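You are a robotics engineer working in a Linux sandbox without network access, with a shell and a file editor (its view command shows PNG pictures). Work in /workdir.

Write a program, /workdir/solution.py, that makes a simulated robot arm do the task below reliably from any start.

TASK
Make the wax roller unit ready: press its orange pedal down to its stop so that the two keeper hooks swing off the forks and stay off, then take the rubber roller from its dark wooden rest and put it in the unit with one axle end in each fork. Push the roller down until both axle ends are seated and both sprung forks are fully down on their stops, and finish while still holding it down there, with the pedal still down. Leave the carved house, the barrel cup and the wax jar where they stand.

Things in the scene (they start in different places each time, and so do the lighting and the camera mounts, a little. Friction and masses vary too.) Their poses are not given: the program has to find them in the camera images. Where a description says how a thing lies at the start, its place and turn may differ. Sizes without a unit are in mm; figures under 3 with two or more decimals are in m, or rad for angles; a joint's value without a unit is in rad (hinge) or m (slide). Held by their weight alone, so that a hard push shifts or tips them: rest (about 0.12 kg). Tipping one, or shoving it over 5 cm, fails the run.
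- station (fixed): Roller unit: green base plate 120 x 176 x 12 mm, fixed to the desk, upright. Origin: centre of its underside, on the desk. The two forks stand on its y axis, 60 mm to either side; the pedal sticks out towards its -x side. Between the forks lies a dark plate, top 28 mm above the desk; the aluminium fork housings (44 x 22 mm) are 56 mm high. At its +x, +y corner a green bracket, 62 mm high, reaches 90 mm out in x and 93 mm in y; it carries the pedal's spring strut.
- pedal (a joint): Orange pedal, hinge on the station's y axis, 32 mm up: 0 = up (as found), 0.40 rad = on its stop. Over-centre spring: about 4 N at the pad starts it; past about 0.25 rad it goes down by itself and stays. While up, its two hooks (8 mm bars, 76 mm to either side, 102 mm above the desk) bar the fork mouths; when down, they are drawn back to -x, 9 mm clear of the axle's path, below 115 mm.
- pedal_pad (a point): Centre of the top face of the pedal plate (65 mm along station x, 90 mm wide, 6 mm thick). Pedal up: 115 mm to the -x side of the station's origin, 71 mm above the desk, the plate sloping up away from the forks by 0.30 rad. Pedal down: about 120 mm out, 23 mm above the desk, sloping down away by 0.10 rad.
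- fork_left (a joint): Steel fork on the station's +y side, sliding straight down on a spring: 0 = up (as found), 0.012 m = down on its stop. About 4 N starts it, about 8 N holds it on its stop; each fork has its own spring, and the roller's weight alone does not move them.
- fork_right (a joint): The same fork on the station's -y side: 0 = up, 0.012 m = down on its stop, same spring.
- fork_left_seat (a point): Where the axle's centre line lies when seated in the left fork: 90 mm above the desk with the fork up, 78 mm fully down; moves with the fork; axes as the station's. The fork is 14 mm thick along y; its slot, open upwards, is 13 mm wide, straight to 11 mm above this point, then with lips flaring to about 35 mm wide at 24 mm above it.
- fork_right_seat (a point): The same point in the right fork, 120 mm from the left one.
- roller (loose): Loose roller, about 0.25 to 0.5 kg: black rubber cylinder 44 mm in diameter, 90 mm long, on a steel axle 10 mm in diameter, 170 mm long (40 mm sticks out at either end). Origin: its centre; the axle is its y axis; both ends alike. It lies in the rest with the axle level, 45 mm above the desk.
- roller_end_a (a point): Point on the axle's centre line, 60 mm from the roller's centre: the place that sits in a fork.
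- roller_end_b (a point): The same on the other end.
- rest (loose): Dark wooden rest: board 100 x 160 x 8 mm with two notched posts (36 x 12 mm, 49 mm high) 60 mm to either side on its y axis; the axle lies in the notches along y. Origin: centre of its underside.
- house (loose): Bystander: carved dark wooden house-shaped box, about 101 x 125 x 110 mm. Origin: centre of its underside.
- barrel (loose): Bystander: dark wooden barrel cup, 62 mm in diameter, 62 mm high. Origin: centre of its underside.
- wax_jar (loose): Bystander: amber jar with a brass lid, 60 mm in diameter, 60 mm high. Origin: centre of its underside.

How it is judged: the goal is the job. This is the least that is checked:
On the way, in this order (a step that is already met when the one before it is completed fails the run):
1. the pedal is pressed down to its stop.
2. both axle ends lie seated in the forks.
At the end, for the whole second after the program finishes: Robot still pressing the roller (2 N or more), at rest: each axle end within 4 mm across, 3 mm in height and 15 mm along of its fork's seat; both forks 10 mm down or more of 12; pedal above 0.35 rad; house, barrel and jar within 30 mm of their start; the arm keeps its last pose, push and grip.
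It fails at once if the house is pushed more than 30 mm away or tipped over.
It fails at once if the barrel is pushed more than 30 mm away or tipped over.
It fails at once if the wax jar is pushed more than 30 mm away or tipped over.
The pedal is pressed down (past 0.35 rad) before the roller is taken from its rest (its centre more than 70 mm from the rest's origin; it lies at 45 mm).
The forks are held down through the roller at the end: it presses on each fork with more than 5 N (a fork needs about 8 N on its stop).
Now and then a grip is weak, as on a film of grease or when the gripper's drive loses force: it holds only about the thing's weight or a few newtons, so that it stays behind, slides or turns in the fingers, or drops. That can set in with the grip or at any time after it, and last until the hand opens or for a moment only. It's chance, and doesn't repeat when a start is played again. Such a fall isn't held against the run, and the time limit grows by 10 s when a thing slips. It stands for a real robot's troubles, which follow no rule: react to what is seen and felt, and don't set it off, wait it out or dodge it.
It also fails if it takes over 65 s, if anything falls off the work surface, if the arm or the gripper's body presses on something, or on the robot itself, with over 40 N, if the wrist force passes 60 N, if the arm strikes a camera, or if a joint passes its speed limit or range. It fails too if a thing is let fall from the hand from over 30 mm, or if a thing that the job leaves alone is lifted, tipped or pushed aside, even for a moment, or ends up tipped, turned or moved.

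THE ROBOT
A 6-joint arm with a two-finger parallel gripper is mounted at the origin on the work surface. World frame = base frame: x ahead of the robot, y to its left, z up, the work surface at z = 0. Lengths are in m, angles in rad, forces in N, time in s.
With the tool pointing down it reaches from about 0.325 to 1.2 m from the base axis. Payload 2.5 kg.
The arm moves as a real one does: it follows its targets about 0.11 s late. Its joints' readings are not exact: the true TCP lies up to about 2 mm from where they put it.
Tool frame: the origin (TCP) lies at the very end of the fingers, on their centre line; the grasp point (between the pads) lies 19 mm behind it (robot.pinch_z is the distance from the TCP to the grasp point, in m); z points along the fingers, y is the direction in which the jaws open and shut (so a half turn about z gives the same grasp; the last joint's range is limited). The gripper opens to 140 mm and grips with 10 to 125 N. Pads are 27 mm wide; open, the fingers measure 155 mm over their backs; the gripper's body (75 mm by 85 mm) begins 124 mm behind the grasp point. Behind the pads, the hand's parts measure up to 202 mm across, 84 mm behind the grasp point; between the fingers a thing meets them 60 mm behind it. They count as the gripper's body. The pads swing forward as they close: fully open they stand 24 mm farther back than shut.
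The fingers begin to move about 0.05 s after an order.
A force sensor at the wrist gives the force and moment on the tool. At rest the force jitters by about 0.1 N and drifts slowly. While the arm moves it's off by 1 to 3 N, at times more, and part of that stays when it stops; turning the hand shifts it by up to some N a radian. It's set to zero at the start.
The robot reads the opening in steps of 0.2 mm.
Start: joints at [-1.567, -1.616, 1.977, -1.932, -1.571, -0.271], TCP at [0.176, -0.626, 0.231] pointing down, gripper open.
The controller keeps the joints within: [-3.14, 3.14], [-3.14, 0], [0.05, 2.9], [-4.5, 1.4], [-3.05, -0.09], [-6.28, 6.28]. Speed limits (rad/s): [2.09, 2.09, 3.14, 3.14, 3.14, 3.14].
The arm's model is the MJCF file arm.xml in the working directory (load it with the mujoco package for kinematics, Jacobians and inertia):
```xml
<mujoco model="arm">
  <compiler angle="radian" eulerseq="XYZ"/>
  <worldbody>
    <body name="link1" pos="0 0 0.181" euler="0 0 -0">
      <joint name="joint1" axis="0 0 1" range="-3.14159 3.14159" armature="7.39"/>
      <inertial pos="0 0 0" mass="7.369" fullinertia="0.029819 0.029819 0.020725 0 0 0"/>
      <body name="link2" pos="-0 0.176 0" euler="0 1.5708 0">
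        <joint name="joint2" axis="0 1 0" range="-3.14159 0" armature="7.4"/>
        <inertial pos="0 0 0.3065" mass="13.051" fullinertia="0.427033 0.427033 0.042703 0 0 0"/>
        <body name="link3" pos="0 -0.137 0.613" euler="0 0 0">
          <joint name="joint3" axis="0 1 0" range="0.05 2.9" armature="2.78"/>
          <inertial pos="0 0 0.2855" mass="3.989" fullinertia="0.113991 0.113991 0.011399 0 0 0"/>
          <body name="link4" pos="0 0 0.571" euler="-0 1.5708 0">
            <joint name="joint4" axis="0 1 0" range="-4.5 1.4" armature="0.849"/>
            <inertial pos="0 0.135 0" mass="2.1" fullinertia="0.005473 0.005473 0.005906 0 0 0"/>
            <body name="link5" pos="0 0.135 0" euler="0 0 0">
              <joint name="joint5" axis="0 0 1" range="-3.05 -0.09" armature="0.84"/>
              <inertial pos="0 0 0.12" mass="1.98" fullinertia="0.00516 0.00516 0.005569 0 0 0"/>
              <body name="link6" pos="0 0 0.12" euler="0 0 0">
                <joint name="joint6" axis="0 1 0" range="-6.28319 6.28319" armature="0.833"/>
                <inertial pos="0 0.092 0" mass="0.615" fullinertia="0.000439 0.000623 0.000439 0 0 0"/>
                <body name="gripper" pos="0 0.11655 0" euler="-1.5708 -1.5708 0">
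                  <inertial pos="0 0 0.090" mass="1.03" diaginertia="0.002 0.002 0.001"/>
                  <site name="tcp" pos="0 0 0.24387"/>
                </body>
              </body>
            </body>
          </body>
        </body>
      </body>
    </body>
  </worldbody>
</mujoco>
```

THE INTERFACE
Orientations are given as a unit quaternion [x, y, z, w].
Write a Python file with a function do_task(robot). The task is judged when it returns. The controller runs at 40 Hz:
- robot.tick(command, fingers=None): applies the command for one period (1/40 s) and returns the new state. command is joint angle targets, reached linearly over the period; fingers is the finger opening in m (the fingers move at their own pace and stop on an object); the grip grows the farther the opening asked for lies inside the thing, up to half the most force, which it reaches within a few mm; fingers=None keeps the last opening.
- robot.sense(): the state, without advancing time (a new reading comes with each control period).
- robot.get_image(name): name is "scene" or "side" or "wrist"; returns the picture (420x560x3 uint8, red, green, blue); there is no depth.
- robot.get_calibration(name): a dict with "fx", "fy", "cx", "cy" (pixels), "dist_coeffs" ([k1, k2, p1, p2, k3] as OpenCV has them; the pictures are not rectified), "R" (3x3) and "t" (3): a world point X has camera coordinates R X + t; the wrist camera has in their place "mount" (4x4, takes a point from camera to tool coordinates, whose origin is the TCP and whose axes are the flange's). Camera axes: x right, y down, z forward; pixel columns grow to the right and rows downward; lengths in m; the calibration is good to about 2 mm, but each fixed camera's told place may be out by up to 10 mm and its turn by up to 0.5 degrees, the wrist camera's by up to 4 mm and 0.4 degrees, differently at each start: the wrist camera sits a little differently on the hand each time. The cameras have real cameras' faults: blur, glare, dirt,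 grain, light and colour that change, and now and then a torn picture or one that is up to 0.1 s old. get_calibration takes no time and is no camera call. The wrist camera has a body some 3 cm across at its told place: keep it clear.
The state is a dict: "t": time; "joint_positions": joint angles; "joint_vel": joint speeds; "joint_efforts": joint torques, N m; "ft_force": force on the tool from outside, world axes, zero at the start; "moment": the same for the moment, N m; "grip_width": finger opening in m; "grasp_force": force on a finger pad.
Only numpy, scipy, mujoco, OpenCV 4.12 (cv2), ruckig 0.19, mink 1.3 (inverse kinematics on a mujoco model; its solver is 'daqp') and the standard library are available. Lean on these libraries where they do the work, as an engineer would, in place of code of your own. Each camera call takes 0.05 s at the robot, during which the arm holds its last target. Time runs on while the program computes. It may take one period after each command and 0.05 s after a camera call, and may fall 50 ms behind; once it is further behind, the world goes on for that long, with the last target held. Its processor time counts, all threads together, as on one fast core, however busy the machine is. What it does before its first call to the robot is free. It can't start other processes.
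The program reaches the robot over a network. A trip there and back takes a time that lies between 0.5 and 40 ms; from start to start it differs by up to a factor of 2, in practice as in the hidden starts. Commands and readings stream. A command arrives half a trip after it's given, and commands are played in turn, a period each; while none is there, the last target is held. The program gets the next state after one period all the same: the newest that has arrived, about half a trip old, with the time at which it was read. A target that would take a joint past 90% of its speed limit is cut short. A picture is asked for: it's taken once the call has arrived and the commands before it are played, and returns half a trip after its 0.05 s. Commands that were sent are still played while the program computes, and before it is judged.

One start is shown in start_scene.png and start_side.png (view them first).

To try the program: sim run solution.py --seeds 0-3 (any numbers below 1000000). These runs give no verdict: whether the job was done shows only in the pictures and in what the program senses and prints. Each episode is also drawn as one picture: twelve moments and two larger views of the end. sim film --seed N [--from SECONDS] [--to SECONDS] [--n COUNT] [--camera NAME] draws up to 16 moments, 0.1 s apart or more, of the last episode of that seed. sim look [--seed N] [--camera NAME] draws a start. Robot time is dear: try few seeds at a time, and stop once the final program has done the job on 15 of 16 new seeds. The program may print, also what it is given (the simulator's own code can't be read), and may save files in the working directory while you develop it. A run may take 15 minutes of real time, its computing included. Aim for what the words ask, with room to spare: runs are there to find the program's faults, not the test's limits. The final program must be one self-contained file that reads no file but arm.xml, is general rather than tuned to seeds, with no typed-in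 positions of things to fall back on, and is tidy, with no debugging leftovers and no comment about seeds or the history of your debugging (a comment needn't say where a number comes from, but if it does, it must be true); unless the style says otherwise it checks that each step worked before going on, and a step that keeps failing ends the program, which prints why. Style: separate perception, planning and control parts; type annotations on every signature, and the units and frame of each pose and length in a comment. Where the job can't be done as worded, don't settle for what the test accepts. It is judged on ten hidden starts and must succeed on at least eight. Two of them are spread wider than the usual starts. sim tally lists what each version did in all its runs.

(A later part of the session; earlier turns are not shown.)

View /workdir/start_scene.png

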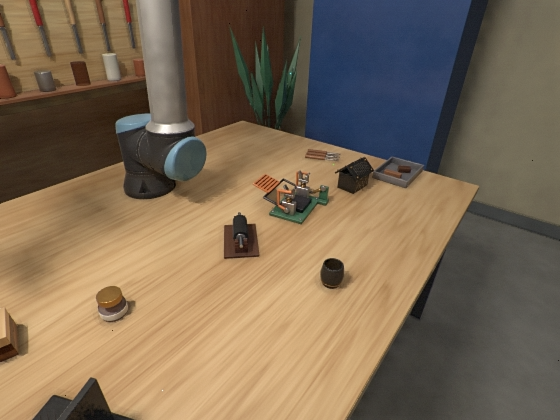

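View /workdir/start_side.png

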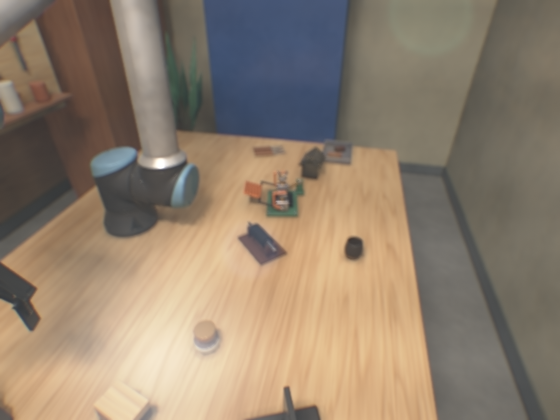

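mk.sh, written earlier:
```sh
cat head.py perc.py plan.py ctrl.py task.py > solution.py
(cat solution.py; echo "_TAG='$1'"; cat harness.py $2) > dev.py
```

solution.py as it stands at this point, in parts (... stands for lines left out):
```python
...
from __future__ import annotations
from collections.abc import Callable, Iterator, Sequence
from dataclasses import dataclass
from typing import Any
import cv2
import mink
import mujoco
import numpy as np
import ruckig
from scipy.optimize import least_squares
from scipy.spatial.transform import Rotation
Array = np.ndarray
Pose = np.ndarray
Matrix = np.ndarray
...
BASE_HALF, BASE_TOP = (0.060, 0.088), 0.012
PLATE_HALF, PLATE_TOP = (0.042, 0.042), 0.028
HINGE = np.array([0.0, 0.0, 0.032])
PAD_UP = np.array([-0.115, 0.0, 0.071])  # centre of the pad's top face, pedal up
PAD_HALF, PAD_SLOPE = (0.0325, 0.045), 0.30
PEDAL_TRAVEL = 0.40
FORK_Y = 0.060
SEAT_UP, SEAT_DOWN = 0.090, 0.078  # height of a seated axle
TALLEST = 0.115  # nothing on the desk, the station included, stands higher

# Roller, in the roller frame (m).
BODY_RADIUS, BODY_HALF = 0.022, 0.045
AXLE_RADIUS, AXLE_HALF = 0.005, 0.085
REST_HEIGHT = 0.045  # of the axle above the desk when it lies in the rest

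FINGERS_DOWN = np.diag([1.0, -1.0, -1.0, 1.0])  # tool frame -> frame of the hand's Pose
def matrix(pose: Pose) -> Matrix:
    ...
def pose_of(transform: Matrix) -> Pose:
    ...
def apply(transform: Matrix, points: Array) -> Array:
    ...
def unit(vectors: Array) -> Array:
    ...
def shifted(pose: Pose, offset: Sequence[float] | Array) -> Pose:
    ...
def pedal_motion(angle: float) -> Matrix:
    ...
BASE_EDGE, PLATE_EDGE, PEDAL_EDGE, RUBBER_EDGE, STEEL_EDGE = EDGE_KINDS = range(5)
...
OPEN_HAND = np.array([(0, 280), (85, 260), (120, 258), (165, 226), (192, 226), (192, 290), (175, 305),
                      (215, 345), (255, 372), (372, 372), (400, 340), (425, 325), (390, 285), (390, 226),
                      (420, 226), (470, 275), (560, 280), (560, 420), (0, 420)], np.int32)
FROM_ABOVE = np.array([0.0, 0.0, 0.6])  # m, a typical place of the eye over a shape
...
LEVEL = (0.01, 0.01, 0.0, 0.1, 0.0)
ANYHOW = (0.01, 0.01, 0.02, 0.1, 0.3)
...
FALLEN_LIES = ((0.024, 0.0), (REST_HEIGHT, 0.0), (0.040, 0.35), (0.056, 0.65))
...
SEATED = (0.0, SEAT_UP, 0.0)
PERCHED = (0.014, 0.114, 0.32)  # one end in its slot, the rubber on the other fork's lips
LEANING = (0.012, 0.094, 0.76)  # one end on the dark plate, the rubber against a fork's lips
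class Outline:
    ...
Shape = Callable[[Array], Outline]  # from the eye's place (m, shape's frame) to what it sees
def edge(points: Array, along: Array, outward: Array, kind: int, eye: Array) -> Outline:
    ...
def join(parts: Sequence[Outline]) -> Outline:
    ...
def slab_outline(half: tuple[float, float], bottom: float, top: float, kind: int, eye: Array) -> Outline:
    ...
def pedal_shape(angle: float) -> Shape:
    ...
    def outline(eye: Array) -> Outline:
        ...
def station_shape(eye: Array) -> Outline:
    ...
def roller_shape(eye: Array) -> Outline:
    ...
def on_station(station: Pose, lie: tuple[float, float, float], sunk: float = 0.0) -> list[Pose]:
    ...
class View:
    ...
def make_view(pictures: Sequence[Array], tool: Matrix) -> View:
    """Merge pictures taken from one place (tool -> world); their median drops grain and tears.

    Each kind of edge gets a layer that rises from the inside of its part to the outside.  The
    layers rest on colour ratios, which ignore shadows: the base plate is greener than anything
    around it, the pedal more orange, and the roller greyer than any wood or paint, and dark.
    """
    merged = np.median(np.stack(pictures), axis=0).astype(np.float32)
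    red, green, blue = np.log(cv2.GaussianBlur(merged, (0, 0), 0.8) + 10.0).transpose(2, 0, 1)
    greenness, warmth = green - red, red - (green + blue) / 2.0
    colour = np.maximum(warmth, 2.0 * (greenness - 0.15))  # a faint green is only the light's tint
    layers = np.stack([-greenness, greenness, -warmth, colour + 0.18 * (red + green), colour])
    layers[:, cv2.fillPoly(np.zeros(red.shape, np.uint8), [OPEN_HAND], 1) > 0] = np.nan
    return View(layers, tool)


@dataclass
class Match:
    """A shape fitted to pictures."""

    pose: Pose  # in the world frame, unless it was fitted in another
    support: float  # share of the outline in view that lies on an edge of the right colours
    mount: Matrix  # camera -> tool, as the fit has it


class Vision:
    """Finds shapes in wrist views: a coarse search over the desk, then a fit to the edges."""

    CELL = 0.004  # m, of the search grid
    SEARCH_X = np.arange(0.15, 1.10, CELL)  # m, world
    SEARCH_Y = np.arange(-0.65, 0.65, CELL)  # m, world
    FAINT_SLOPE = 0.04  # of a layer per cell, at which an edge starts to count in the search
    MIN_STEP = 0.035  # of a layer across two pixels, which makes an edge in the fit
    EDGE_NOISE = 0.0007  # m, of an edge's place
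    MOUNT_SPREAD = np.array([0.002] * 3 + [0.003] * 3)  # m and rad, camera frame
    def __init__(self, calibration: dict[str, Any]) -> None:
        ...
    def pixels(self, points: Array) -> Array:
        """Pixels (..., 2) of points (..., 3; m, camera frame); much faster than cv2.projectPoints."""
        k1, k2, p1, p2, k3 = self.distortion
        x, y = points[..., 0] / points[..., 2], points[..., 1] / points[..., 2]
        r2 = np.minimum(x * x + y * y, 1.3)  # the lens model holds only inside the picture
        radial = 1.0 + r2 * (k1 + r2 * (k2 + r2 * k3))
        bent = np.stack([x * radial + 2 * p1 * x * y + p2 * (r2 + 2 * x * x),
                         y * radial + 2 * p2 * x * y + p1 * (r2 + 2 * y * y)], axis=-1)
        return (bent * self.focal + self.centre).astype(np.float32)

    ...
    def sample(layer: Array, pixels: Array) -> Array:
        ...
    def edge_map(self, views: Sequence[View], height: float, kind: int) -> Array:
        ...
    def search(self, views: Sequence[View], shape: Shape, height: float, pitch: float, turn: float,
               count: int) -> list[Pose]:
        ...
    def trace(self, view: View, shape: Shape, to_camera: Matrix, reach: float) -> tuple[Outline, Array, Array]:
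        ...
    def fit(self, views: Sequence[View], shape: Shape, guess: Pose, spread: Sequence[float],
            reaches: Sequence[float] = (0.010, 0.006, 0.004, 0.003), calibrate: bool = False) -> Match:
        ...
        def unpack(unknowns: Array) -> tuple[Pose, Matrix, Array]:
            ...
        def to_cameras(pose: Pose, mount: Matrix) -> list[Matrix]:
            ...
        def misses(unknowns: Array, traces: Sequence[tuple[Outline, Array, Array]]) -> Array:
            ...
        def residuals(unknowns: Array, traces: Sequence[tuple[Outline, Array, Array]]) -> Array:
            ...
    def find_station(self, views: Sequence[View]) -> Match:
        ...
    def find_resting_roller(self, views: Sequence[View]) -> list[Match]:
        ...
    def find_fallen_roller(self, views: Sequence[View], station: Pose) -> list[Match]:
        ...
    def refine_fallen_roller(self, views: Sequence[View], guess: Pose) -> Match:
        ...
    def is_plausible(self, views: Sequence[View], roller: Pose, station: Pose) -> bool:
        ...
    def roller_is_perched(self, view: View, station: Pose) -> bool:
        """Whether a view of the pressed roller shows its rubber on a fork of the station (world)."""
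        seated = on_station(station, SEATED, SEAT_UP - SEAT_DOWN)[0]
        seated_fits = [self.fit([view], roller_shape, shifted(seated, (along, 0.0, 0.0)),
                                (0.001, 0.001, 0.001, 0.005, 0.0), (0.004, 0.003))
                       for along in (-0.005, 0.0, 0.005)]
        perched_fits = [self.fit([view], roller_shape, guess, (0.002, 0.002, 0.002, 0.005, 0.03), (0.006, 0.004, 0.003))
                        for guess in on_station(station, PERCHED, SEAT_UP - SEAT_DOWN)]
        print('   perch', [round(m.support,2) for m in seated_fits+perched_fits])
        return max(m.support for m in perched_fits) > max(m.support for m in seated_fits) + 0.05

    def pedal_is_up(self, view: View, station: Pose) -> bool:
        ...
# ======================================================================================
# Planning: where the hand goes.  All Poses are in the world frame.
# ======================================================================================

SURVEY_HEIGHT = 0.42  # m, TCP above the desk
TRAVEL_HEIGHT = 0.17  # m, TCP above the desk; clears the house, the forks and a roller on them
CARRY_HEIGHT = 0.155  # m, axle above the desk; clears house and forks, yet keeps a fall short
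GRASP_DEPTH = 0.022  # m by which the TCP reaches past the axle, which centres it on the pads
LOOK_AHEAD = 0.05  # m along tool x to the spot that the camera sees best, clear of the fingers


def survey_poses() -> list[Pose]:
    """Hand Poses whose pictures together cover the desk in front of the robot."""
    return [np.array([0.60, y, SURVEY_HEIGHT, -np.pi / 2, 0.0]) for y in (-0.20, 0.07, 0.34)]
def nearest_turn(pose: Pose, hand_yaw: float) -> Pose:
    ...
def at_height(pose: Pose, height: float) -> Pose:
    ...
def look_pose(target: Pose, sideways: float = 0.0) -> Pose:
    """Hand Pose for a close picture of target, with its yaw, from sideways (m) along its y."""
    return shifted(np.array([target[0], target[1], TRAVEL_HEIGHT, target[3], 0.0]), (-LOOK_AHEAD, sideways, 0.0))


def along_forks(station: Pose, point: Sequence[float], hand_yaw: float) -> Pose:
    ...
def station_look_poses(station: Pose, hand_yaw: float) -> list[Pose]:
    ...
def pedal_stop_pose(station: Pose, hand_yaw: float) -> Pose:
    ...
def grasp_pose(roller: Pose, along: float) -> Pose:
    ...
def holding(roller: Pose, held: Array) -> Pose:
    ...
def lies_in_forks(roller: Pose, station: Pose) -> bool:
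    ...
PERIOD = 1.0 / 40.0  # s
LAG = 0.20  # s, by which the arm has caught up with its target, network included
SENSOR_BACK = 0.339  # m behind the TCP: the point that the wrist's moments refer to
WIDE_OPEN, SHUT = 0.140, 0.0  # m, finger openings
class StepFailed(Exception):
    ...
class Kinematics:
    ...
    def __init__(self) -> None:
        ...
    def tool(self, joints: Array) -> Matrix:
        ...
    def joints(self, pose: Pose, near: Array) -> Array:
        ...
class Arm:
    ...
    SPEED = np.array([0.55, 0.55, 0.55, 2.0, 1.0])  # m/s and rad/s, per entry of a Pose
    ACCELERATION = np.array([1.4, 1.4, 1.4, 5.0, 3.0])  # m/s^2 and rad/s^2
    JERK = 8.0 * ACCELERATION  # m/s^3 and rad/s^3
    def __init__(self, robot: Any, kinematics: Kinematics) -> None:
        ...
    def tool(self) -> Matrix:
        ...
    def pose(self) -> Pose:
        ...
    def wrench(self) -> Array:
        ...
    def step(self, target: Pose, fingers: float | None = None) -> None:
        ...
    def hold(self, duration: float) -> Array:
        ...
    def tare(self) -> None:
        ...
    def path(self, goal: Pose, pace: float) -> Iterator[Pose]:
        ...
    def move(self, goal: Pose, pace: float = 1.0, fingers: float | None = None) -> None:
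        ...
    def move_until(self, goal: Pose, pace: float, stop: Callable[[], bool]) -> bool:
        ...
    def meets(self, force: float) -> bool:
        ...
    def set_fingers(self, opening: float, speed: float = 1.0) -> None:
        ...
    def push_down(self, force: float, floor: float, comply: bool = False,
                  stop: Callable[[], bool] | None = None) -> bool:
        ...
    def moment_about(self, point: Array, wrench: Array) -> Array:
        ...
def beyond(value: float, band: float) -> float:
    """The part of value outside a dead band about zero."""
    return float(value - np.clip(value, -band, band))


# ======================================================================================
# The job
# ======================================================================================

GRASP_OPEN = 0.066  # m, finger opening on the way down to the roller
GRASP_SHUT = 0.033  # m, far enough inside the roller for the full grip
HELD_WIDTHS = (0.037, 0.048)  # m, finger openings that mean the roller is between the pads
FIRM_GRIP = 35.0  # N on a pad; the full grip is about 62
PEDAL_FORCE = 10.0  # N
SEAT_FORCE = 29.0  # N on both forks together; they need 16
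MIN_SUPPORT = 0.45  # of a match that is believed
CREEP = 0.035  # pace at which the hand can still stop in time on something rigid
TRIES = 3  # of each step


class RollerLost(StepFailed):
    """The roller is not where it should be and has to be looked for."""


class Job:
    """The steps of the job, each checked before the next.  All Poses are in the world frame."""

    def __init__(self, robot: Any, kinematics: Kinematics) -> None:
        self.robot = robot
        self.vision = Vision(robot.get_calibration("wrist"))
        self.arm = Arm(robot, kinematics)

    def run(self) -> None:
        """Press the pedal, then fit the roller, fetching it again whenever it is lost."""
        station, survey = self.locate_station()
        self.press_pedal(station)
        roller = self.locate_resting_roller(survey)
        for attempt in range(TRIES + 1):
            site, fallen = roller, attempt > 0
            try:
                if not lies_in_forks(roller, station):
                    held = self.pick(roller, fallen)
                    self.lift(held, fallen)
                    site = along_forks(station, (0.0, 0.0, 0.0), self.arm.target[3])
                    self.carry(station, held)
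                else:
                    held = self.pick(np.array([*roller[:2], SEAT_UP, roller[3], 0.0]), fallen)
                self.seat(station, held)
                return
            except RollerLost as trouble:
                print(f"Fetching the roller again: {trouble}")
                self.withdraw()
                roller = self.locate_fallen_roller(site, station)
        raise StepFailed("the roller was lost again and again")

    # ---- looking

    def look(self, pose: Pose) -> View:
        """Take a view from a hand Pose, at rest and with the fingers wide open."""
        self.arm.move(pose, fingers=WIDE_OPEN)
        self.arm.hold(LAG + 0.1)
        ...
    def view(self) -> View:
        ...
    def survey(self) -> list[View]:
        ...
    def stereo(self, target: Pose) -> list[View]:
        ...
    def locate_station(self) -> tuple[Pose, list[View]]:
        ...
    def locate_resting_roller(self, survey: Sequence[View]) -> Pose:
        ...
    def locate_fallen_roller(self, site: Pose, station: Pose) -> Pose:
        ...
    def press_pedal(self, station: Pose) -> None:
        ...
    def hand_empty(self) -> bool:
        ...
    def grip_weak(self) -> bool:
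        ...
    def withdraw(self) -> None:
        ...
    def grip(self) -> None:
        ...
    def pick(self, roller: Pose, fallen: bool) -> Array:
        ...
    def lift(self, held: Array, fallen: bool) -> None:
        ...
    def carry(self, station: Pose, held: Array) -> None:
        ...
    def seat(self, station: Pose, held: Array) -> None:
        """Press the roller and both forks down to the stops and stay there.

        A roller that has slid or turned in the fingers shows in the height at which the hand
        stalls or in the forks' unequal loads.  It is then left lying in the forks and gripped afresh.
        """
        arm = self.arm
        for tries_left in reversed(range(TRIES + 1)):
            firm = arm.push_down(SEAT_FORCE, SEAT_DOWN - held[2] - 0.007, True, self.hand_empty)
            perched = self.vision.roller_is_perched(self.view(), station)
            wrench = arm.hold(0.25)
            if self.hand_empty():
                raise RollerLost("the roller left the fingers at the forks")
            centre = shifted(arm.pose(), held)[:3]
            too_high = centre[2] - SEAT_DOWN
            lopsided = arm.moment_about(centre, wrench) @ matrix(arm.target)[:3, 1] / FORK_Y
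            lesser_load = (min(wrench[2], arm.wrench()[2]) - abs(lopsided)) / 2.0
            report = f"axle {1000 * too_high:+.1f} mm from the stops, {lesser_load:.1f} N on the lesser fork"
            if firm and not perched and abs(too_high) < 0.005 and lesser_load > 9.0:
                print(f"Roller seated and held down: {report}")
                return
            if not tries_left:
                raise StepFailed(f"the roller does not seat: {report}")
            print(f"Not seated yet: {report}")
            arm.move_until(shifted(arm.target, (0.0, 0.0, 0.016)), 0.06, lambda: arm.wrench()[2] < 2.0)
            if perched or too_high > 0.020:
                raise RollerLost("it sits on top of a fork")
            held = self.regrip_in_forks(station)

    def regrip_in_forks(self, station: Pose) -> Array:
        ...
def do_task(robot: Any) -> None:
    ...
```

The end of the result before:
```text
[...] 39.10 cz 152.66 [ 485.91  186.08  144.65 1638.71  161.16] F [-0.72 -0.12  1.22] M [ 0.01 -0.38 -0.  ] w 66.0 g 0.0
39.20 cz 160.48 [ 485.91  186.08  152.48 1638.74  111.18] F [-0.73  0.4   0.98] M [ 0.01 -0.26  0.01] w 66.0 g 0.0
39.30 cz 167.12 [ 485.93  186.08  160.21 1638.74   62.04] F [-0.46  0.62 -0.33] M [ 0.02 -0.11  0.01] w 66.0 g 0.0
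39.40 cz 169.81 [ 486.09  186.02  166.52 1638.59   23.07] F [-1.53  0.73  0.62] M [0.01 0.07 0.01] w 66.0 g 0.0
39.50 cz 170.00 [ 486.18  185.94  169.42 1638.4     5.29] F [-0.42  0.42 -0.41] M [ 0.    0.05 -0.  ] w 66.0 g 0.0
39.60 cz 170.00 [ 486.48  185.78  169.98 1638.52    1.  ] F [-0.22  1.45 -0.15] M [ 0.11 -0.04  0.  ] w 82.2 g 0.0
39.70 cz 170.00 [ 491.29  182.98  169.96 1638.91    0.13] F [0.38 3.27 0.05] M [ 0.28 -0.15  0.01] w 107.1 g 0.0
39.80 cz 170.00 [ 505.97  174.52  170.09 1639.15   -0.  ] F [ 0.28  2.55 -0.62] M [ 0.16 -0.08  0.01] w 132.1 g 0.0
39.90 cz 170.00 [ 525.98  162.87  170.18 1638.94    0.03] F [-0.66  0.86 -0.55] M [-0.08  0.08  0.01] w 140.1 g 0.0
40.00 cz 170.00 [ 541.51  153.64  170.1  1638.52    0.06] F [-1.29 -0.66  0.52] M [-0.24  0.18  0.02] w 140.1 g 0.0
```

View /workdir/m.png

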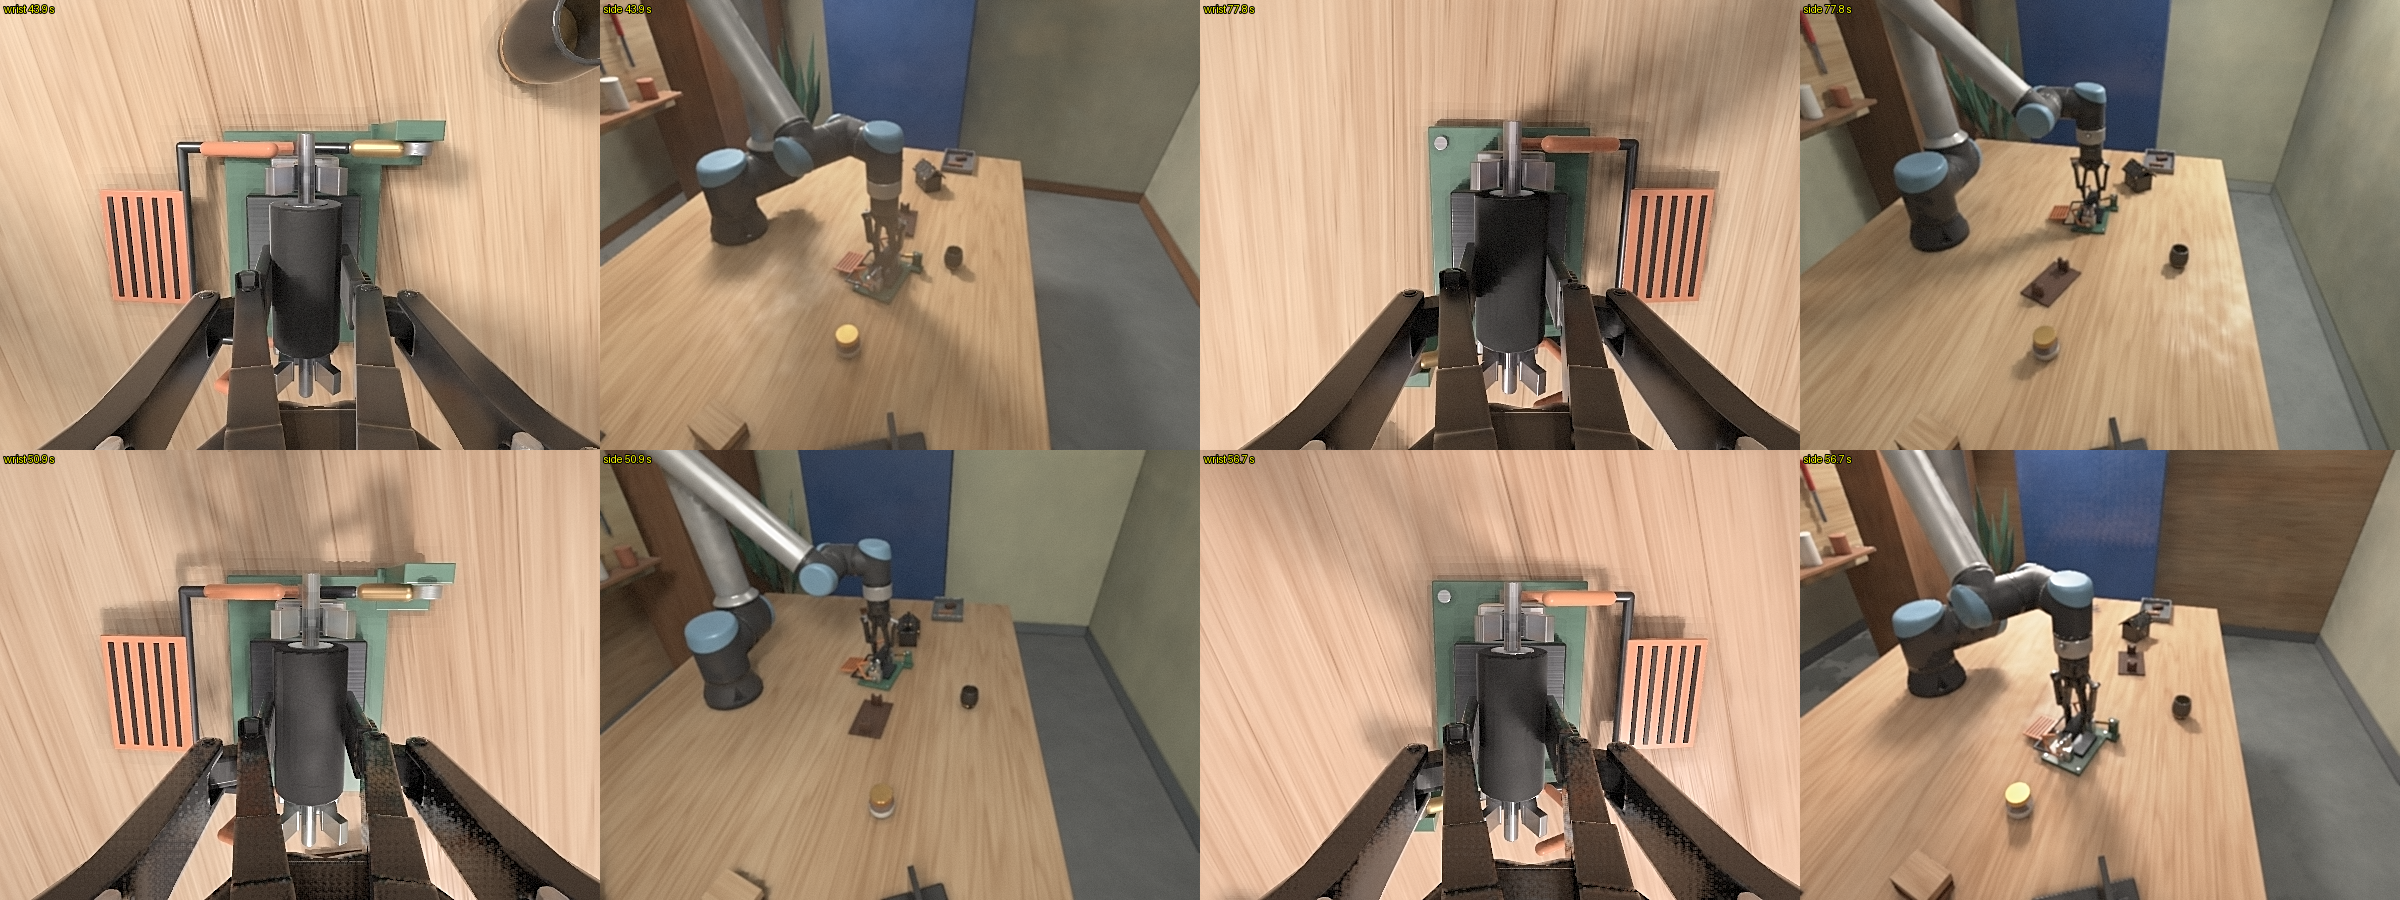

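```bash
cd /workdir; python - <<'E'
def rep(s,a,b):
    assert a in s,a
    return s.replace(a,b)
s=open('perc.py').read()
s=rep(s,"        print('   perch', [round(m.support,2) for m in seated_fits+perched_fits])\n","")
s=rep(s,"np.arange(0.15, 1.10, CELL)","np.arange(0.15, 1.05, CELL)")
s=rep(s,"np.arange(-0.65, 0.65, CELL)","np.arange(-0.55, 0.65, CELL)")
s=rep(s,"; much faster than cv2.projectPoints",", lens distortion included")
open('perc.py','w').write(s)
s=open('head.py').read()
s=rep(s,"TALLEST = 0.115  # nothing on the desk, the station included, stands higher\n","")
open('head.py','w').write(s)
s=open('plan.py').read()
s=rep(s,"GRASP_DEPTH =","TALLEST = 0.115  # m above the desk: the top of the forks, the hooks and the house\nNEAREST_LOOK = 0.36  # m from the base axis, for the TCP: a little outside the arm's inner reach\nGRASP_DEPTH =")
s=rep(s,"    return shifted(np.array([target[0], target[1], TRAVEL_HEIGHT, target[3], 0.0]), (-LOOK_AHEAD, sideways, 0.0))",
"""    pose = shifted(np.array([*target[:2], TRAVEL_HEIGHT, target[3], 0.0]), (-LOOK_AHEAD, sideways, 0.0))
    pose[:2] *= max(1.0, NEAREST_LOOK / np.linalg.norm(pose[:2]))
    return pose""")
open('plan.py','w').write(s)
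s=open('task.py').read()
a=s.index("        roller = self.locate_resting_roller(survey)"); b=s.index("    # ---- looking")
s=s[:a]+'''        site = self.locate_resting_roller(survey)  # where the roller was last known to be
        for attempt in range(TRIES + 1):
            fallen = attempt > 0
            roller = site = self.locate_fallen_roller(site, station) if fallen else site
            try:
                if lies_in_forks(roller, station):
                    held = self.pick(np.array([*roller[:2], SEAT_UP, roller[3], 0.0]), fallen)
                else:
                    held = self.pick(roller, fallen)
                    self.lift(held, fallen)
                    site = along_forks(station, (0.0, 0.0, 0.0), self.arm.target[3])
                    self.carry(station, held)
                self.seat(station, held)
                return
            except RollerLost as trouble:
                print(f"Trouble with the roller: {trouble}")
                self.withdraw()
        raise StepFailed("the roller was lost again and again")

'''+s[b:]
s=rep(s,"""stalls or in the forks' unequal loads.  It is then left lying in the forks and gripped afresh.""","""stalls, in the forks' unequal loads or in the picture.  It is then set down and gripped afresh.""")
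s=rep(s,"            too_high = centre[2] - SEAT_DOWN\n","            too_high = centre[2] - SEAT_DOWN  # m\n")
s=rep(s,"[:3, 1] / FORK_Y\n","[:3, 1] / FORK_Y  # N\n")
s=rep(s,"abs(lopsided)) / 2.0\n","abs(lopsided)) / 2.0  # N\n")
s=rep(s,"held)[:3]\n","held)[:3]  # m, world\n")
open('task.py','w').write(s)
E
sh mk.sh f; awk 'length>120' solution.py; python -m pyflakes solution.py; cat solution.py
```

```text
"""Make the wax roller unit ready: press the pedal, fit the roller and hold it down.

Units are m, rad, N and s; pictures are indexed in pixels.  Frames:
  world    the robot's base frame, z up, the desk at z = 0
  tool     origin at the TCP, z along the fingers, y the way the jaws move
  camera   the wrist camera, x right, y down, z forward
  station  origin under the base plate, forks on y, pedal towards -x
  roller   origin at its centre, the axle along x
A Pose is (x, y, z, yaw, pitch): a place, then a turn about z and one about the new y.
A Matrix is a 4x4 transform.  The hand's Pose has the fingers down at pitch 0.
"""
from __future__ import annotations

from collections.abc import Callable, Iterator, Sequence
from dataclasses import dataclass
from typing import Any

import cv2
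import mink
import mujoco
import numpy as np
import ruckig
from scipy.optimize import least_squares
from scipy.spatial.transform import Rotation

Array = np.ndarray
Pose = np.ndarray
Matrix = np.ndarray

# ======================================================================================
# Geometry
# ======================================================================================

# Station, in the station frame (m, rad).
BASE_HALF, BASE_TOP = (0.060, 0.088), 0.012
PLATE_HALF, PLATE_TOP = (0.042, 0.042), 0.028
HINGE = np.array([0.0, 0.0, 0.032])
PAD_UP = np.array([-0.115, 0.0, 0.071])  # centre of the pad's top face, pedal up
PAD_HALF, PAD_SLOPE = (0.0325, 0.045), 0.30
PEDAL_TRAVEL = 0.40
FORK_Y = 0.060
SEAT_UP, SEAT_DOWN = 0.090, 0.078  # height of a seated axle

# Roller, in the roller frame (m).
BODY_RADIUS, BODY_HALF = 0.022, 0.045
AXLE_RADIUS, AXLE_HALF = 0.005, 0.085
REST_HEIGHT = 0.045  # of the axle above the desk when it lies in the rest

FINGERS_DOWN = np.diag([1.0, -1.0, -1.0, 1.0])  # tool frame -> frame of the hand's Pose


def matrix(pose: Pose) -> Matrix:
    """The transform from a Pose's own frame to the frame it is given in."""
    result = np.eye(4)
    result[:3, :3] = Rotation.from_euler("ZY", pose[3:5]).as_matrix()
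    result[:3, 3] = pose[:3]
    return result


def pose_of(transform: Matrix) -> Pose:
    """The Pose with a transform's origin and x axis; a roll about that axis is dropped."""
    axis = transform[:3, 0]
    return np.array([*transform[:3, 3], np.arctan2(axis[1], axis[0]), -np.arcsin(np.clip(axis[2], -1, 1))])


def apply(transform: Matrix, points: Array) -> Array:
    """Points (..., 3; m) taken through a transform."""
    return points @ transform[:3, :3].T + transform[:3, 3]


def unit(vectors: Array) -> Array:
    """Vectors (..., 3) scaled to length one."""
    return vectors / np.linalg.norm(vectors, axis=-1, keepdims=True)


def shifted(pose: Pose, offset: Sequence[float] | Array) -> Pose:
    """The Pose moved by offset (m, in its own frame)."""
    return np.array([*apply(matrix(pose), np.asarray(offset)), pose[3], pose[4]])


def pedal_motion(angle: float) -> Matrix:
    """Where the pedal's parts go (station frame) as it turns down by angle (rad)."""
    return matrix(np.array([*HINGE, 0.0, -angle])) @ matrix(np.array([*-HINGE, 0.0, 0.0]))


# ======================================================================================
# Perception: outlines of known shapes, matched to the wrist camera's pictures
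# ======================================================================================

BASE_EDGE, PLATE_EDGE, PEDAL_EDGE, RUBBER_EDGE, STEEL_EDGE = EDGE_KINDS = range(5)

# The part of the wrist picture that the open hand hides (pixels).
OPEN_HAND = np.array([(0, 280), (85, 260), (120, 258), (165, 226), (192, 226), (192, 290), (175, 305),
                      (215, 345), (255, 372), (372, 372), (400, 340), (425, 325), (390, 285), (390, 226),
                      (420, 226), (470, 275), (560, 280), (560, 420), (0, 420)], np.int32)

FROM_ABOVE = np.array([0.0, 0.0, 0.6])  # m, a typical place of the eye over a shape

# How far a first guess at a Pose may be out (m, rad), for a thing that stands level and for one that may not.
LEVEL = (0.01, 0.01, 0.0, 0.1, 0.0)
ANYHOW = (0.01, 0.01, 0.02, 0.1, 0.3)

# Height (m) and pitch (rad) of the ways a fallen roller lies: on the desk, on the rest, or leaning.
FALLEN_LIES = ((0.024, 0.0), (REST_HEIGHT, 0.0), (0.040, 0.35), (0.056, 0.65))
# The ways it lies on the station: shift towards one fork (m), height (m), rise towards that fork (rad).
SEATED = (0.0, SEAT_UP, 0.0)
PERCHED = (0.014, 0.114, 0.32)  # one end in its slot, the rubber on the other fork's lips
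LEANING = (0.012, 0.094, 0.76)  # one end on the dark plate, the rubber against a fork's lips


@dataclass
class Outline:
    """Sample points on a shape's visible edges, in the shape's own frame."""

    points: Array  # (n, 3), m
    normals: Array  # (n, 3), across both edge and line of sight, pointing outwards
    kinds: Array  # (n,), of EDGE_KINDS


Shape = Callable[[Array], Outline]  # from the eye's place (m, shape's frame) to what it sees


def edge(points: Array, along: Array, outward: Array, kind: int, eye: Array) -> Outline:
    """One edge: points (m) and directions along and roughly across it, seen from eye (m); one frame."""
    normals = unit(np.cross(along, points - eye))
    normals *= np.sign(np.sum(normals * outward, axis=1, keepdims=True))
    return Outline(points, normals, np.full(len(points), kind))


def join(parts: Sequence[Outline]) -> Outline:
    """Several outlines in the same frame as one."""
    return Outline(np.vstack([p.points for p in parts]), np.vstack([p.normals for p in parts]),
                   np.concatenate([p.kinds for p in parts]))


def slab_outline(half: tuple[float, float], bottom: float, top: float, kind: int, eye: Array) -> Outline:
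    """Silhouette of a slab centred on the z axis (sizes and eye in m, slab's frame)."""
    parts = []
    for axis in (0, 1):
        along = np.eye(3)[1 - axis]
        steps = np.arange(0.004 - half[1 - axis], half[1 - axis] - 0.003, 0.006)
        for outward in (np.eye(3)[axis], -np.eye(3)[axis]):
            height = bottom if eye @ outward > half[axis] else top
            points = half[axis] * outward + np.outer(steps, along) + (0.0, 0.0, height)
            parts.append(edge(points, along, outward, kind, eye))
    return join(parts)


def pedal_shape(angle: float) -> Shape:
    """The pedal plate, turned down by angle (rad), in the station frame."""
    plate = pedal_motion(angle) @ matrix(np.array([*PAD_UP, 0.0, PAD_SLOPE]))

    def outline(eye: Array) -> Outline:
        """The plate's silhouette from eye (m, station frame)."""
        own = slab_outline(PAD_HALF, -0.006, 0.0, PEDAL_EDGE, apply(np.linalg.inv(plate), eye))
        clear = own.points[:, 0] < PAD_HALF[0] - 0.001  # a bar runs along the inner edge
        return Outline(apply(plate, own.points[clear]), own.normals[clear] @ plate[:3, :3].T, own.kinds[clear])

    return outline


def station_shape(eye: Array) -> Outline:
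    """Base plate, dark plate and raised pedal from eye (m, station frame)."""
    return join([slab_outline(BASE_HALF, 0.0, BASE_TOP, BASE_EDGE, eye),
                 slab_outline(PLATE_HALF, BASE_TOP, PLATE_TOP, PLATE_EDGE, eye),
                 pedal_shape(0.0)(eye)])


def roller_shape(eye: Array) -> Outline:
    """The roller's silhouette from eye (m, roller frame)."""
    axis = np.array([1.0, 0.0, 0.0])
    distance = np.hypot(eye[1], eye[2])
    facing = np.array([0.0, eye[1], eye[2]]) / distance
    side = np.cross(axis, facing)
    stub = np.linspace(BODY_HALF + 0.008, AXLE_HALF - 0.003, 7)
    parts = []
    for radius, half, steps, arc, kind in (
            (BODY_RADIUS, BODY_HALF, np.linspace(-0.040, 0.040, 15), (-0.9, -0.75, -0.6, 0.6, 0.75, 0.9), RUBBER_EDGE),
            (AXLE_RADIUS, AXLE_HALF, np.concatenate([-stub, stub]), (-0.3, 0.0, 0.3), STEEL_EDGE)):
        lean = min(radius / distance, 0.99)
        sine, cosine = np.sin(arc)[:, None], np.cos(arc)[:, None]
        for sign in (1.0, -1.0):
            grazing = lean * facing + sign * np.sqrt(1.0 - lean ** 2) * side
            parts.append(edge(radius * grazing + np.outer(steps, axis), axis, grazing, kind, eye))
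            rim = -facing if sign * eye[0] > half else facing
            points = sign * half * axis + radius * (cosine * rim + sine * side)
            parts.append(edge(points, cosine * side - sine * rim, sign * axis, kind, eye))
    return join(parts)


def on_station(station: Pose, lie: tuple[float, float, float], sunk: float = 0.0) -> list[Pose]:
    """The roller's Poses (world) for a lie on the station (world), with the forks sunk (m) so far."""
    shift, height, rise = lie
    return [shifted(station, (0.0, side * shift, height - sunk)) + (0.0, 0.0, 0.0, np.pi / 2, -side * rise)
            for side in ((1.0, -1.0) if shift else (1.0,))]


@dataclass
class View:
    """One wrist picture, prepared for matching."""

    layers: Array  # (kinds, rows, columns): one for each kind of edge, NaN where the hand is in the way
    tool: Matrix  # tool -> world when it was taken


def make_view(pictures: Sequence[Array], tool: Matrix) -> View:
    """Merge pictures taken from one place (tool -> world); their median drops grain and tears.

    Each kind of edge gets a layer that rises from the inside of its part to the outside.  The
    layers rest on colour ratios, which ignore shadows: the base plate is greener than anything
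    around it, the pedal more orange, and the roller greyer than any wood or paint, and dark.
    """
    merged = np.median(np.stack(pictures), axis=0).astype(np.float32)
    red, green, blue = np.log(cv2.GaussianBlur(merged, (0, 0), 0.8) + 10.0).transpose(2, 0, 1)
    greenness, warmth = green - red, red - (green + blue) / 2.0
    colour = np.maximum(warmth, 2.0 * (greenness - 0.15))  # a faint green is only the light's tint
    layers = np.stack([-greenness, greenness, -warmth, colour + 0.18 * (red + green), colour])
    layers[:, cv2.fillPoly(np.zeros(red.shape, np.uint8), [OPEN_HAND], 1) > 0] = np.nan
    return View(layers, tool)


@dataclass
class Match:
    """A shape fitted to pictures."""

    pose: Pose  # in the world frame, unless it was fitted in another
    support: float  # share of the outline in view that lies on an edge of the right colours
    mount: Matrix  # camera -> tool, as the fit has it


class Vision:
    """Finds shapes in wrist views: a coarse search over the desk, then a fit to the edges."""

    CELL = 0.004  # m, of the search grid
    SEARCH_X = np.arange(0.15, 1.05, CELL)  # m, world
    SEARCH_Y = np.arange(-0.55, 0.65, CELL)  # m, world
    FAINT_SLOPE = 0.04  # of a layer per cell, at which an edge starts to count in the search
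    MIN_STEP = 0.035  # of a layer across two pixels, which makes an edge in the fit
    EDGE_NOISE = 0.0007  # m, of an edge's place
    MOUNT_SPREAD = np.array([0.002] * 3 + [0.003] * 3)  # m and rad, camera frame

    def __init__(self, calibration: dict[str, Any]) -> None:
        self.focal = np.array([calibration["fx"], calibration["fy"]])  # pixels
        self.centre = np.array([calibration["cx"], calibration["cy"]])  # pixels
        self.distortion = np.asarray(calibration["dist_coeffs"], float)
        self.mount: Matrix = np.asarray(calibration["mount"], float)  # camera -> tool

    def pixels(self, points: Array) -> Array:
        """Pixels (..., 2) of points (..., 3; m, camera frame), lens distortion included."""
        k1, k2, p1, p2, k3 = self.distortion
        x, y = points[..., 0] / points[..., 2], points[..., 1] / points[..., 2]
        r2 = np.minimum(x * x + y * y, 1.3)  # the lens model holds only inside the picture
        radial = 1.0 + r2 * (k1 + r2 * (k2 + r2 * k3))
        bent = np.stack([x * radial + 2 * p1 * x * y + p2 * (r2 + 2 * x * x),
                         y * radial + 2 * p2 * x * y + p1 * (r2 + 2 * y * y)], axis=-1)
        return (bent * self.focal + self.centre).astype(np.float32)

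    @staticmethod
    def sample(layer: Array, pixels: Array) -> Array:
        """A layer's values at pixels (rows, columns, 2); NaN where nothing is seen."""
        return cv2.remap(layer, pixels, None, cv2.INTER_LINEAR, borderValue=np.nan)

    def edge_map(self, views: Sequence[View], height: float, kind: int) -> Array:
        """Edge directions (2, x, y; world), up to length one, on the level plane at height (m)."""
        x, y = np.meshgrid(self.SEARCH_X, self.SEARCH_Y, indexing="ij")
        plane = np.stack([x, y, np.full_like(x, height)], axis=-1)
        total, count = np.zeros((2, *x.shape), np.float32), np.zeros(x.shape, np.float32)
        for view in views:
            flat = self.sample(view.layers[kind], self.pixels(apply(np.linalg.inv(view.tool @ self.mount), plane)))
            slope = np.stack([cv2.Sobel(flat, -1, 0, 1), cv2.Sobel(flat, -1, 1, 0)]) / 8.0
            strength = np.sqrt(slope[0] ** 2 + slope[1] ** 2 + self.FAINT_SLOPE ** 2)
            total += np.nan_to_num(slope / strength)
            count += np.isfinite(strength)
        return total / np.maximum(count, 1.0)

    def search(self, views: Sequence[View], shape: Shape, height: float, pitch: float, turn: float,
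               count: int) -> list[Pose]:
        """The count likeliest Poses (world) of a shape at height (m) and pitch (rad), at yaws up to turn (rad)."""
        tilt = Rotation.from_euler("y", pitch)
        own = shape(tilt.inv().apply(FROM_ABOVE))
        outline = Outline(tilt.apply(own.points), tilt.apply(own.normals), own.kinds)
        keys = [(round(float(z + height), 2), int(k)) for z, k in zip(outline.points[:, 2], outline.kinds)]
        margin = int(np.linalg.norm(outline.points[:, :2], axis=1).max() / self.CELL) + 2
        maps = {key: np.pad(self.edge_map(views, *key), ((0, 0), (margin, margin), (margin, margin)))
                for key in set(keys)}
        rows, columns = len(self.SEARCH_X), len(self.SEARCH_Y)
        best, best_yaw = np.full((rows, columns), -np.inf, np.float32), np.zeros((rows, columns))
        for yaw in np.arange(0.0, turn, np.radians(5.0)):
            spin = Rotation.from_euler("z", yaw)
            shifts = np.rint(spin.apply(outline.points)[:, :2] / self.CELL).astype(int) + margin
            score = np.zeros((rows, columns), np.float32)
            for key, (i, j), normal in zip(keys, shifts, spin.apply(outline.normals)):
                for axis in (0, 1):
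                    cv2.scaleAdd(maps[key][axis, i:i + rows, j:j + columns], normal[axis], score, score)
            best_yaw[score > best] = yaw
            best = np.maximum(best, score)
        poses = []
        for _ in range(count):
            i, j = np.unravel_index(np.argmax(best), best.shape)
            poses.append(np.array([self.SEARCH_X[i], self.SEARCH_Y[j], height, best_yaw[i, j], pitch]))
            best[max(i - 8, 0):i + 9, max(j - 8, 0):j + 9] = -np.inf
        return poses

    def trace(self, view: View, shape: Shape, to_camera: Matrix, reach: float) -> tuple[Outline, Array, Array]:
        """Look for each outline point's edge within reach (m) of where shape -> camera puts it.
< truncated lines 306-607 >
...r target in self.path(goal, pace):
            self.step(target)
            if stop():
                self.step(np.array([*self.pose()[:3], *self.target[3:]]))
                return False
        return True

    def meets(self, force: float) -> bool:
        """Whether the tool meets more than force (N)."""
        return bool(np.linalg.norm(self.wrench()[:3]) > force)

    def set_fingers(self, opening: float, speed: float = 1.0) -> None:
        """Take the fingers to an opening (m) at up to speed (m/s) and wait until they stand still."""
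        order, widths = self.state["grip_width"], []
        for _ in range(round(2.5 / PERIOD)):
            order += np.clip(opening - order, -speed * PERIOD, speed * PERIOD)
            self.step(self.target, order)
            if abs(order - opening) < 1e-6:
                widths.append(self.state["grip_width"])
            if len(widths) > 6 and np.ptp(widths[-4:]) < 0.0005:
                return

    def push_down(self, force: float, floor: float, comply: bool = False,
                  stop: Callable[[], bool] | None = None) -> bool:
        """Sink until the hand meets a steady force (N); False at height floor (m, world) or on stop().

        With comply, the hand gives way along its y and in yaw, so that an axle finds its slots.
        """
        steady = 0
        for _ in range(round(8.0 / PERIOD)):
            wrench = self.wrench()
            shortfall = force - wrench[2]
            steady = steady + 1 if abs(shortfall) < 2.0 else 0
            if steady >= 8:
                return True
            if self.target[2] < floor or (stop is not None and stop()):
                return False
            # The arm is stiff and late, so the gain falls as the force comes near.
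            speed = np.zeros(5)  # m/s and rad/s
            speed[2] = -np.clip(shortfall * (1.5e-4 + 2e-5 * abs(shortfall)), -0.006, 0.006)
            if comply:
                across = matrix(self.target)[:3, 1]
                speed[:3] += across * 2.5e-4 * beyond(wrench[:3] @ across, 1.5)
                speed[3] = 0.04 * beyond(wrench[5], 0.05)
            self.step(self.target + speed * PERIOD)
        return False

    def moment_about(self, point: Array, wrench: Array) -> Array:
        """A wrench's moment (N m, world axes) about point (m, world) instead of about the sensor."""
        sensor = apply(self.tool(), np.array([0.0, 0.0, -SENSOR_BACK]))
        return wrench[3:] + np.cross(sensor - point, wrench[:3])


def beyond(value: float, band: float) -> float:
    """The part of value outside a dead band about zero."""
    return float(value - np.clip(value, -band, band))


# ======================================================================================
# The job
# ======================================================================================

GRASP_OPEN = 0.066  # m, finger opening on the way down to the roller
GRASP_SHUT = 0.033  # m, far enough inside the roller for the full grip
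HELD_WIDTHS = (0.037, 0.048)  # m, finger openings that mean the roller is between the pads
FIRM_GRIP = 35.0  # N on a pad; the full grip is about 62
PEDAL_FORCE = 10.0  # N
SEAT_FORCE = 29.0  # N on both forks together; they need 16
MIN_SUPPORT = 0.45  # of a match that is believed
CREEP = 0.035  # pace at which the hand can still stop in time on something rigid
TRIES = 3  # of each step


class RollerLost(StepFailed):
    """The roller is not where it should be and has to be looked for."""


class Job:
    """The steps of the job, each checked before the next.  All Poses are in the world frame."""

    def __init__(self, robot: Any, kinematics: Kinematics) -> None:
        self.robot = robot
        self.vision = Vision(robot.get_calibration("wrist"))
        self.arm = Arm(robot, kinematics)

    def run(self) -> None:
        """Press the pedal, then fit the roller, fetching it again whenever it is lost."""
        station, survey = self.locate_station()
        self.press_pedal(station)
        site = self.locate_resting_roller(survey)  # where the roller was last known to be
        for attempt in range(TRIES + 1):
            fallen = attempt > 0
            roller = site = self.locate_fallen_roller(site, station) if fallen else site
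            try:
                if lies_in_forks(roller, station):
                    held = self.pick(np.array([*roller[:2], SEAT_UP, roller[3], 0.0]), fallen)
                else:
                    held = self.pick(roller, fallen)
                    self.lift(held, fallen)
                    site = along_forks(station, (0.0, 0.0, 0.0), self.arm.target[3])
                    self.carry(station, held)
                self.seat(station, held)
                return
            except RollerLost as trouble:
                print(f"Trouble with the roller: {trouble}")
                self.withdraw()
        raise StepFailed("the roller was lost again and again")

    # ---- looking

    def look(self, pose: Pose) -> View:
        """Take a view from a hand Pose, at rest and with the fingers wide open."""
        self.arm.move(pose, fingers=WIDE_OPEN)
        self.arm.hold(LAG + 0.1)
        return self.view()

    def view(self) -> View:
        """Take a view from where the hand stands."""
        pictures = [self.robot.get_image("wrist") for _ in range(3)]
        self.arm.hold(PERIOD)
        return make_view(pictures, self.arm.tool())

    def survey(self) -> list[View]:
        """Views of the whole desk from high up."""
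        return [self.look(pose) for pose in survey_poses()]

    def stereo(self, target: Pose) -> list[View]:
        """Two close views of target, from either side of its x axis."""
        turned = nearest_turn(target, self.arm.target[3])
        return [self.look(look_pose(turned, sideways)) for sideways in (-0.06, 0.06)]

    def locate_station(self) -> tuple[Pose, list[View]]:
        """The station's Pose and the survey it was found in; corrects the camera's mount on the way."""
        for _ in range(TRIES):
            survey = self.survey()
            rough = self.vision.find_station(survey).pose
            close = [self.look(pose) for pose in station_look_poses(rough, self.arm.target[3])]
            match = self.vision.fit(survey + close, station_shape, rough, LEVEL, calibrate=True)
            if match.support >= MIN_SUPPORT:
                self.vision.mount = match.mount
                return match.pose, survey
        raise StepFailed("the roller unit is not to be seen")

    def locate_resting_roller(self, survey: Sequence[View]) -> Pose:
        """The roller's Pose in its rest: the survey's likeliest find that a close look confirms."""
        for attempt in range(2):
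            for candidate in self.vision.find_resting_roller(self.survey() if attempt else survey):
                match = self.vision.fit(self.stereo(candidate.pose), roller_shape, candidate.pose, LEVEL)
                if match.support >= MIN_SUPPORT:
                    return nearest_turn(match.pose, self.arm.target[3])
        raise StepFailed("the roller is not to be seen in its rest")

    def locate_fallen_roller(self, site: Pose, station: Pose) -> Pose:
        """The lost roller's Pose: sought near the site of the loss, then all over the desk."""
        for attempt in range(TRIES):
            views = self.survey() if attempt else self.stereo(site)
            for candidate in self.vision.find_fallen_roller(views, station)[:2]:
                close = self.stereo(candidate.pose)
                match = self.vision.refine_fallen_roller(close, candidate.pose)
                if match.support >= MIN_SUPPORT and self.vision.is_plausible(close, match.pose, station):
                    return nearest_turn(match.pose, self.arm.target[3])
        raise StepFailed("the lost roller is not to be seen")

    # ---- the pedal

    def press_pedal(self, station: Pose) -> None:
        """Push the pedal to its stop with the shut fingertips and see that it stays there."""
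        arm = self.arm
        for _ in range(TRIES):
            stop = pedal_stop_pose(station, arm.target[3])
            arm.move(at_height(stop, TRAVEL_HEIGHT), fingers=SHUT)
            arm.set_fingers(SHUT)
            arm.move(at_height(stop, PAD_UP[2] + 0.020))
            arm.tare()
            arm.move_until(at_height(stop, stop[2] + 0.006), 0.10, lambda: arm.meets(15.0))
            on_stop = arm.push_down(PEDAL_FORCE, stop[2] - 0.008) and abs(arm.pose()[2] - stop[2]) < 0.005
            arm.move(at_height(stop, TRAVEL_HEIGHT))
            view = self.look(look_pose(along_forks(station, (0.04, 0.0, 0.0), arm.target[3])))
            if on_stop and not self.vision.pedal_is_up(view, station):
                return
        raise StepFailed("the pedal does not go down to its stop and stay there")

    # ---- the roller.  "held" is always the place of its centre in the hand's frame (m).

    def hand_empty(self) -> bool:
        """Whether the fingers have anything but the roller's width between them."""
        return not HELD_WIDTHS[0] < self.arm.state["grip_width"] < HELD_WIDTHS[1]

    def grip_weak(self) -> bool:
        """Whether the grip has lost its force or the roller."""
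        return self.hand_empty() or self.arm.state["grasp_force"] < FIRM_GRIP

    def withdraw(self) -> None:
        """Open the hand and rise clear of everything."""
        self.arm.set_fingers(GRASP_OPEN)
        self.arm.move(np.array([*self.arm.target[:2], TRAVEL_HEIGHT, self.arm.target[3], 0.0]), 0.5)

    def grip(self) -> None:
        """Close the fingers gently on the roller, again if the grip comes out weak."""
        for _ in range(TRIES):
            self.arm.set_fingers(GRASP_SHUT, 0.07)
            if self.hand_empty():
                raise RollerLost("the fingers missed the roller")
            if not self.grip_weak():
                return
            self.arm.set_fingers(GRASP_OPEN)
        raise StepFailed("the gripper does not build up its force")

    def pick(self, roller: Pose, fallen: bool) -> Array:
        """Grip the roller, off its centre if something is in the fingers' way; gives held (m)."""
        arm = self.arm
        for along in (0.0, 0.025, -0.025):
            goal = grasp_pose(roller, along)
            # A fallen roller may lie against anything, so the hand feels its way down to it.
            clearance = max((TALLEST - goal[2]) / np.cos(goal[4]), 0.05) if fallen else 0.05
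            above = shifted(goal, (0.0, 0.0, clearance))
            arm.move(at_height(above, TRAVEL_HEIGHT), fingers=GRASP_OPEN)
            arm.move(above)
            arm.tare()
            if not arm.move_until(goal, CREEP if fallen else 0.12, lambda: arm.meets(7.0)):
                arm.move(shifted(arm.target, (0.0, 0.0, 0.004)))  # the pads swing forward as they close
            held = apply(np.linalg.inv(matrix(arm.target)), roller[:3]) * (1.0, 0.0, 1.0)
            if held[2] > 0.007:
                arm.hold(LAG)
                self.grip()
                return held
            arm.move(above, 0.5)
        raise RollerLost("the fingers cannot get round the roller")

    def lift(self, held: Array, fallen: bool) -> None:
        """Raise the roller to carrying height; if the grip fades, set it back down."""
        arm = self.arm
        start = arm.target
        top = at_height(start, CARRY_HEIGHT - held[2] + BODY_HALF * abs(np.sin(start[4])))
        if arm.move_until(top, 0.15 if fallen else 0.3, lambda: self.grip_weak() or arm.meets(30.0)):
            return
        if not self.hand_empty():
            arm.move_until(at_height(start, min(arm.target[2], start[2] + 0.025)), 0.2, self.hand_empty)
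            arm.move_until(start, CREEP, lambda: self.hand_empty() or arm.wrench()[2] > 4.0)
        raise RollerLost("the roller did not come up in the fingers")

    def carry(self, station: Pose, held: Array) -> None:
        """Take the roller over the forks and lower it on to their springs."""
        arm = self.arm
        above = holding(along_forks(station, (0.0, 0.0, CARRY_HEIGHT), arm.target[3]), held)
        arm.move(above, 0.55)
        arm.tare()
        if not self.hand_empty():
            arm.move_until(at_height(above, SEAT_UP - 0.003 - held[2]), 0.08,
                           lambda: self.hand_empty() or arm.meets(12.0))
        if self.hand_empty():
            raise RollerLost("the roller fell from the fingers")

    def seat(self, station: Pose, held: Array) -> None:
        """Press the roller and both forks down to the stops and stay there.

        A roller that has slid or turned in the fingers shows in the height at which the hand
        stalls, in the forks' unequal loads or in the picture.  It is then set down and gripped afresh.
        """
        arm = self.arm
        for tries_left in reversed(range(TRIES + 1)):
            firm = arm.push_down(SEAT_FORCE, SEAT_DOWN - held[2] - 0.007, True, self.hand_empty)
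            perched = self.vision.roller_is_perched(self.view(), station)
            wrench = arm.hold(0.25)
            if self.hand_empty():
                raise RollerLost("the roller left the fingers at the forks")
            centre = shifted(arm.pose(), held)[:3]  # m, world
            too_high = centre[2] - SEAT_DOWN  # m
            lopsided = arm.moment_about(centre, wrench) @ matrix(arm.target)[:3, 1] / FORK_Y  # N
            lesser_load = (min(wrench[2], arm.wrench()[2]) - abs(lopsided)) / 2.0  # N
            report = f"axle {1000 * too_high:+.1f} mm from the stops, {lesser_load:.1f} N on the lesser fork"
            if firm and not perched and abs(too_high) < 0.005 and lesser_load > 9.0:
                print(f"Roller seated and held down: {report}")
                return
            if not tries_left:
                raise StepFailed(f"the roller does not seat: {report}")
            print(f"Not seated yet: {report}")
            arm.move_until(shifted(arm.target, (0.0, 0.0, 0.016)), 0.06, lambda: arm.wrench()[2] < 2.0)
            if perched or too_high > 0.020:
                raise RollerLost("it sits on top of a fork")
            held = self.regrip_in_forks(station)

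    def regrip_in_forks(self, station: Pose) -> Array:
        """Let the roller settle in the forks and grip it there by its middle; gives held (m)."""
        arm = self.arm
        arm.set_fingers(GRASP_OPEN, 0.07)
        arm.tare()
        goal = grasp_pose(along_forks(station, (0.0, 0.0, SEAT_UP), arm.target[3]), 0.0)
        if not arm.move_until(goal, 0.06, lambda: arm.meets(7.0)):
            raise RollerLost("the roller does not lie in the forks")
        arm.tare()
        self.grip()
        return np.array([0.0, 0.0, GRASP_DEPTH])


def do_task(robot: Any) -> None:
    """Do the job; if a step keeps failing, say why and stop."""
    try:
        Job(robot, Kinematics()).run()
    except StepFailed as failure:
        print(f"Stopped: {failure}")
```

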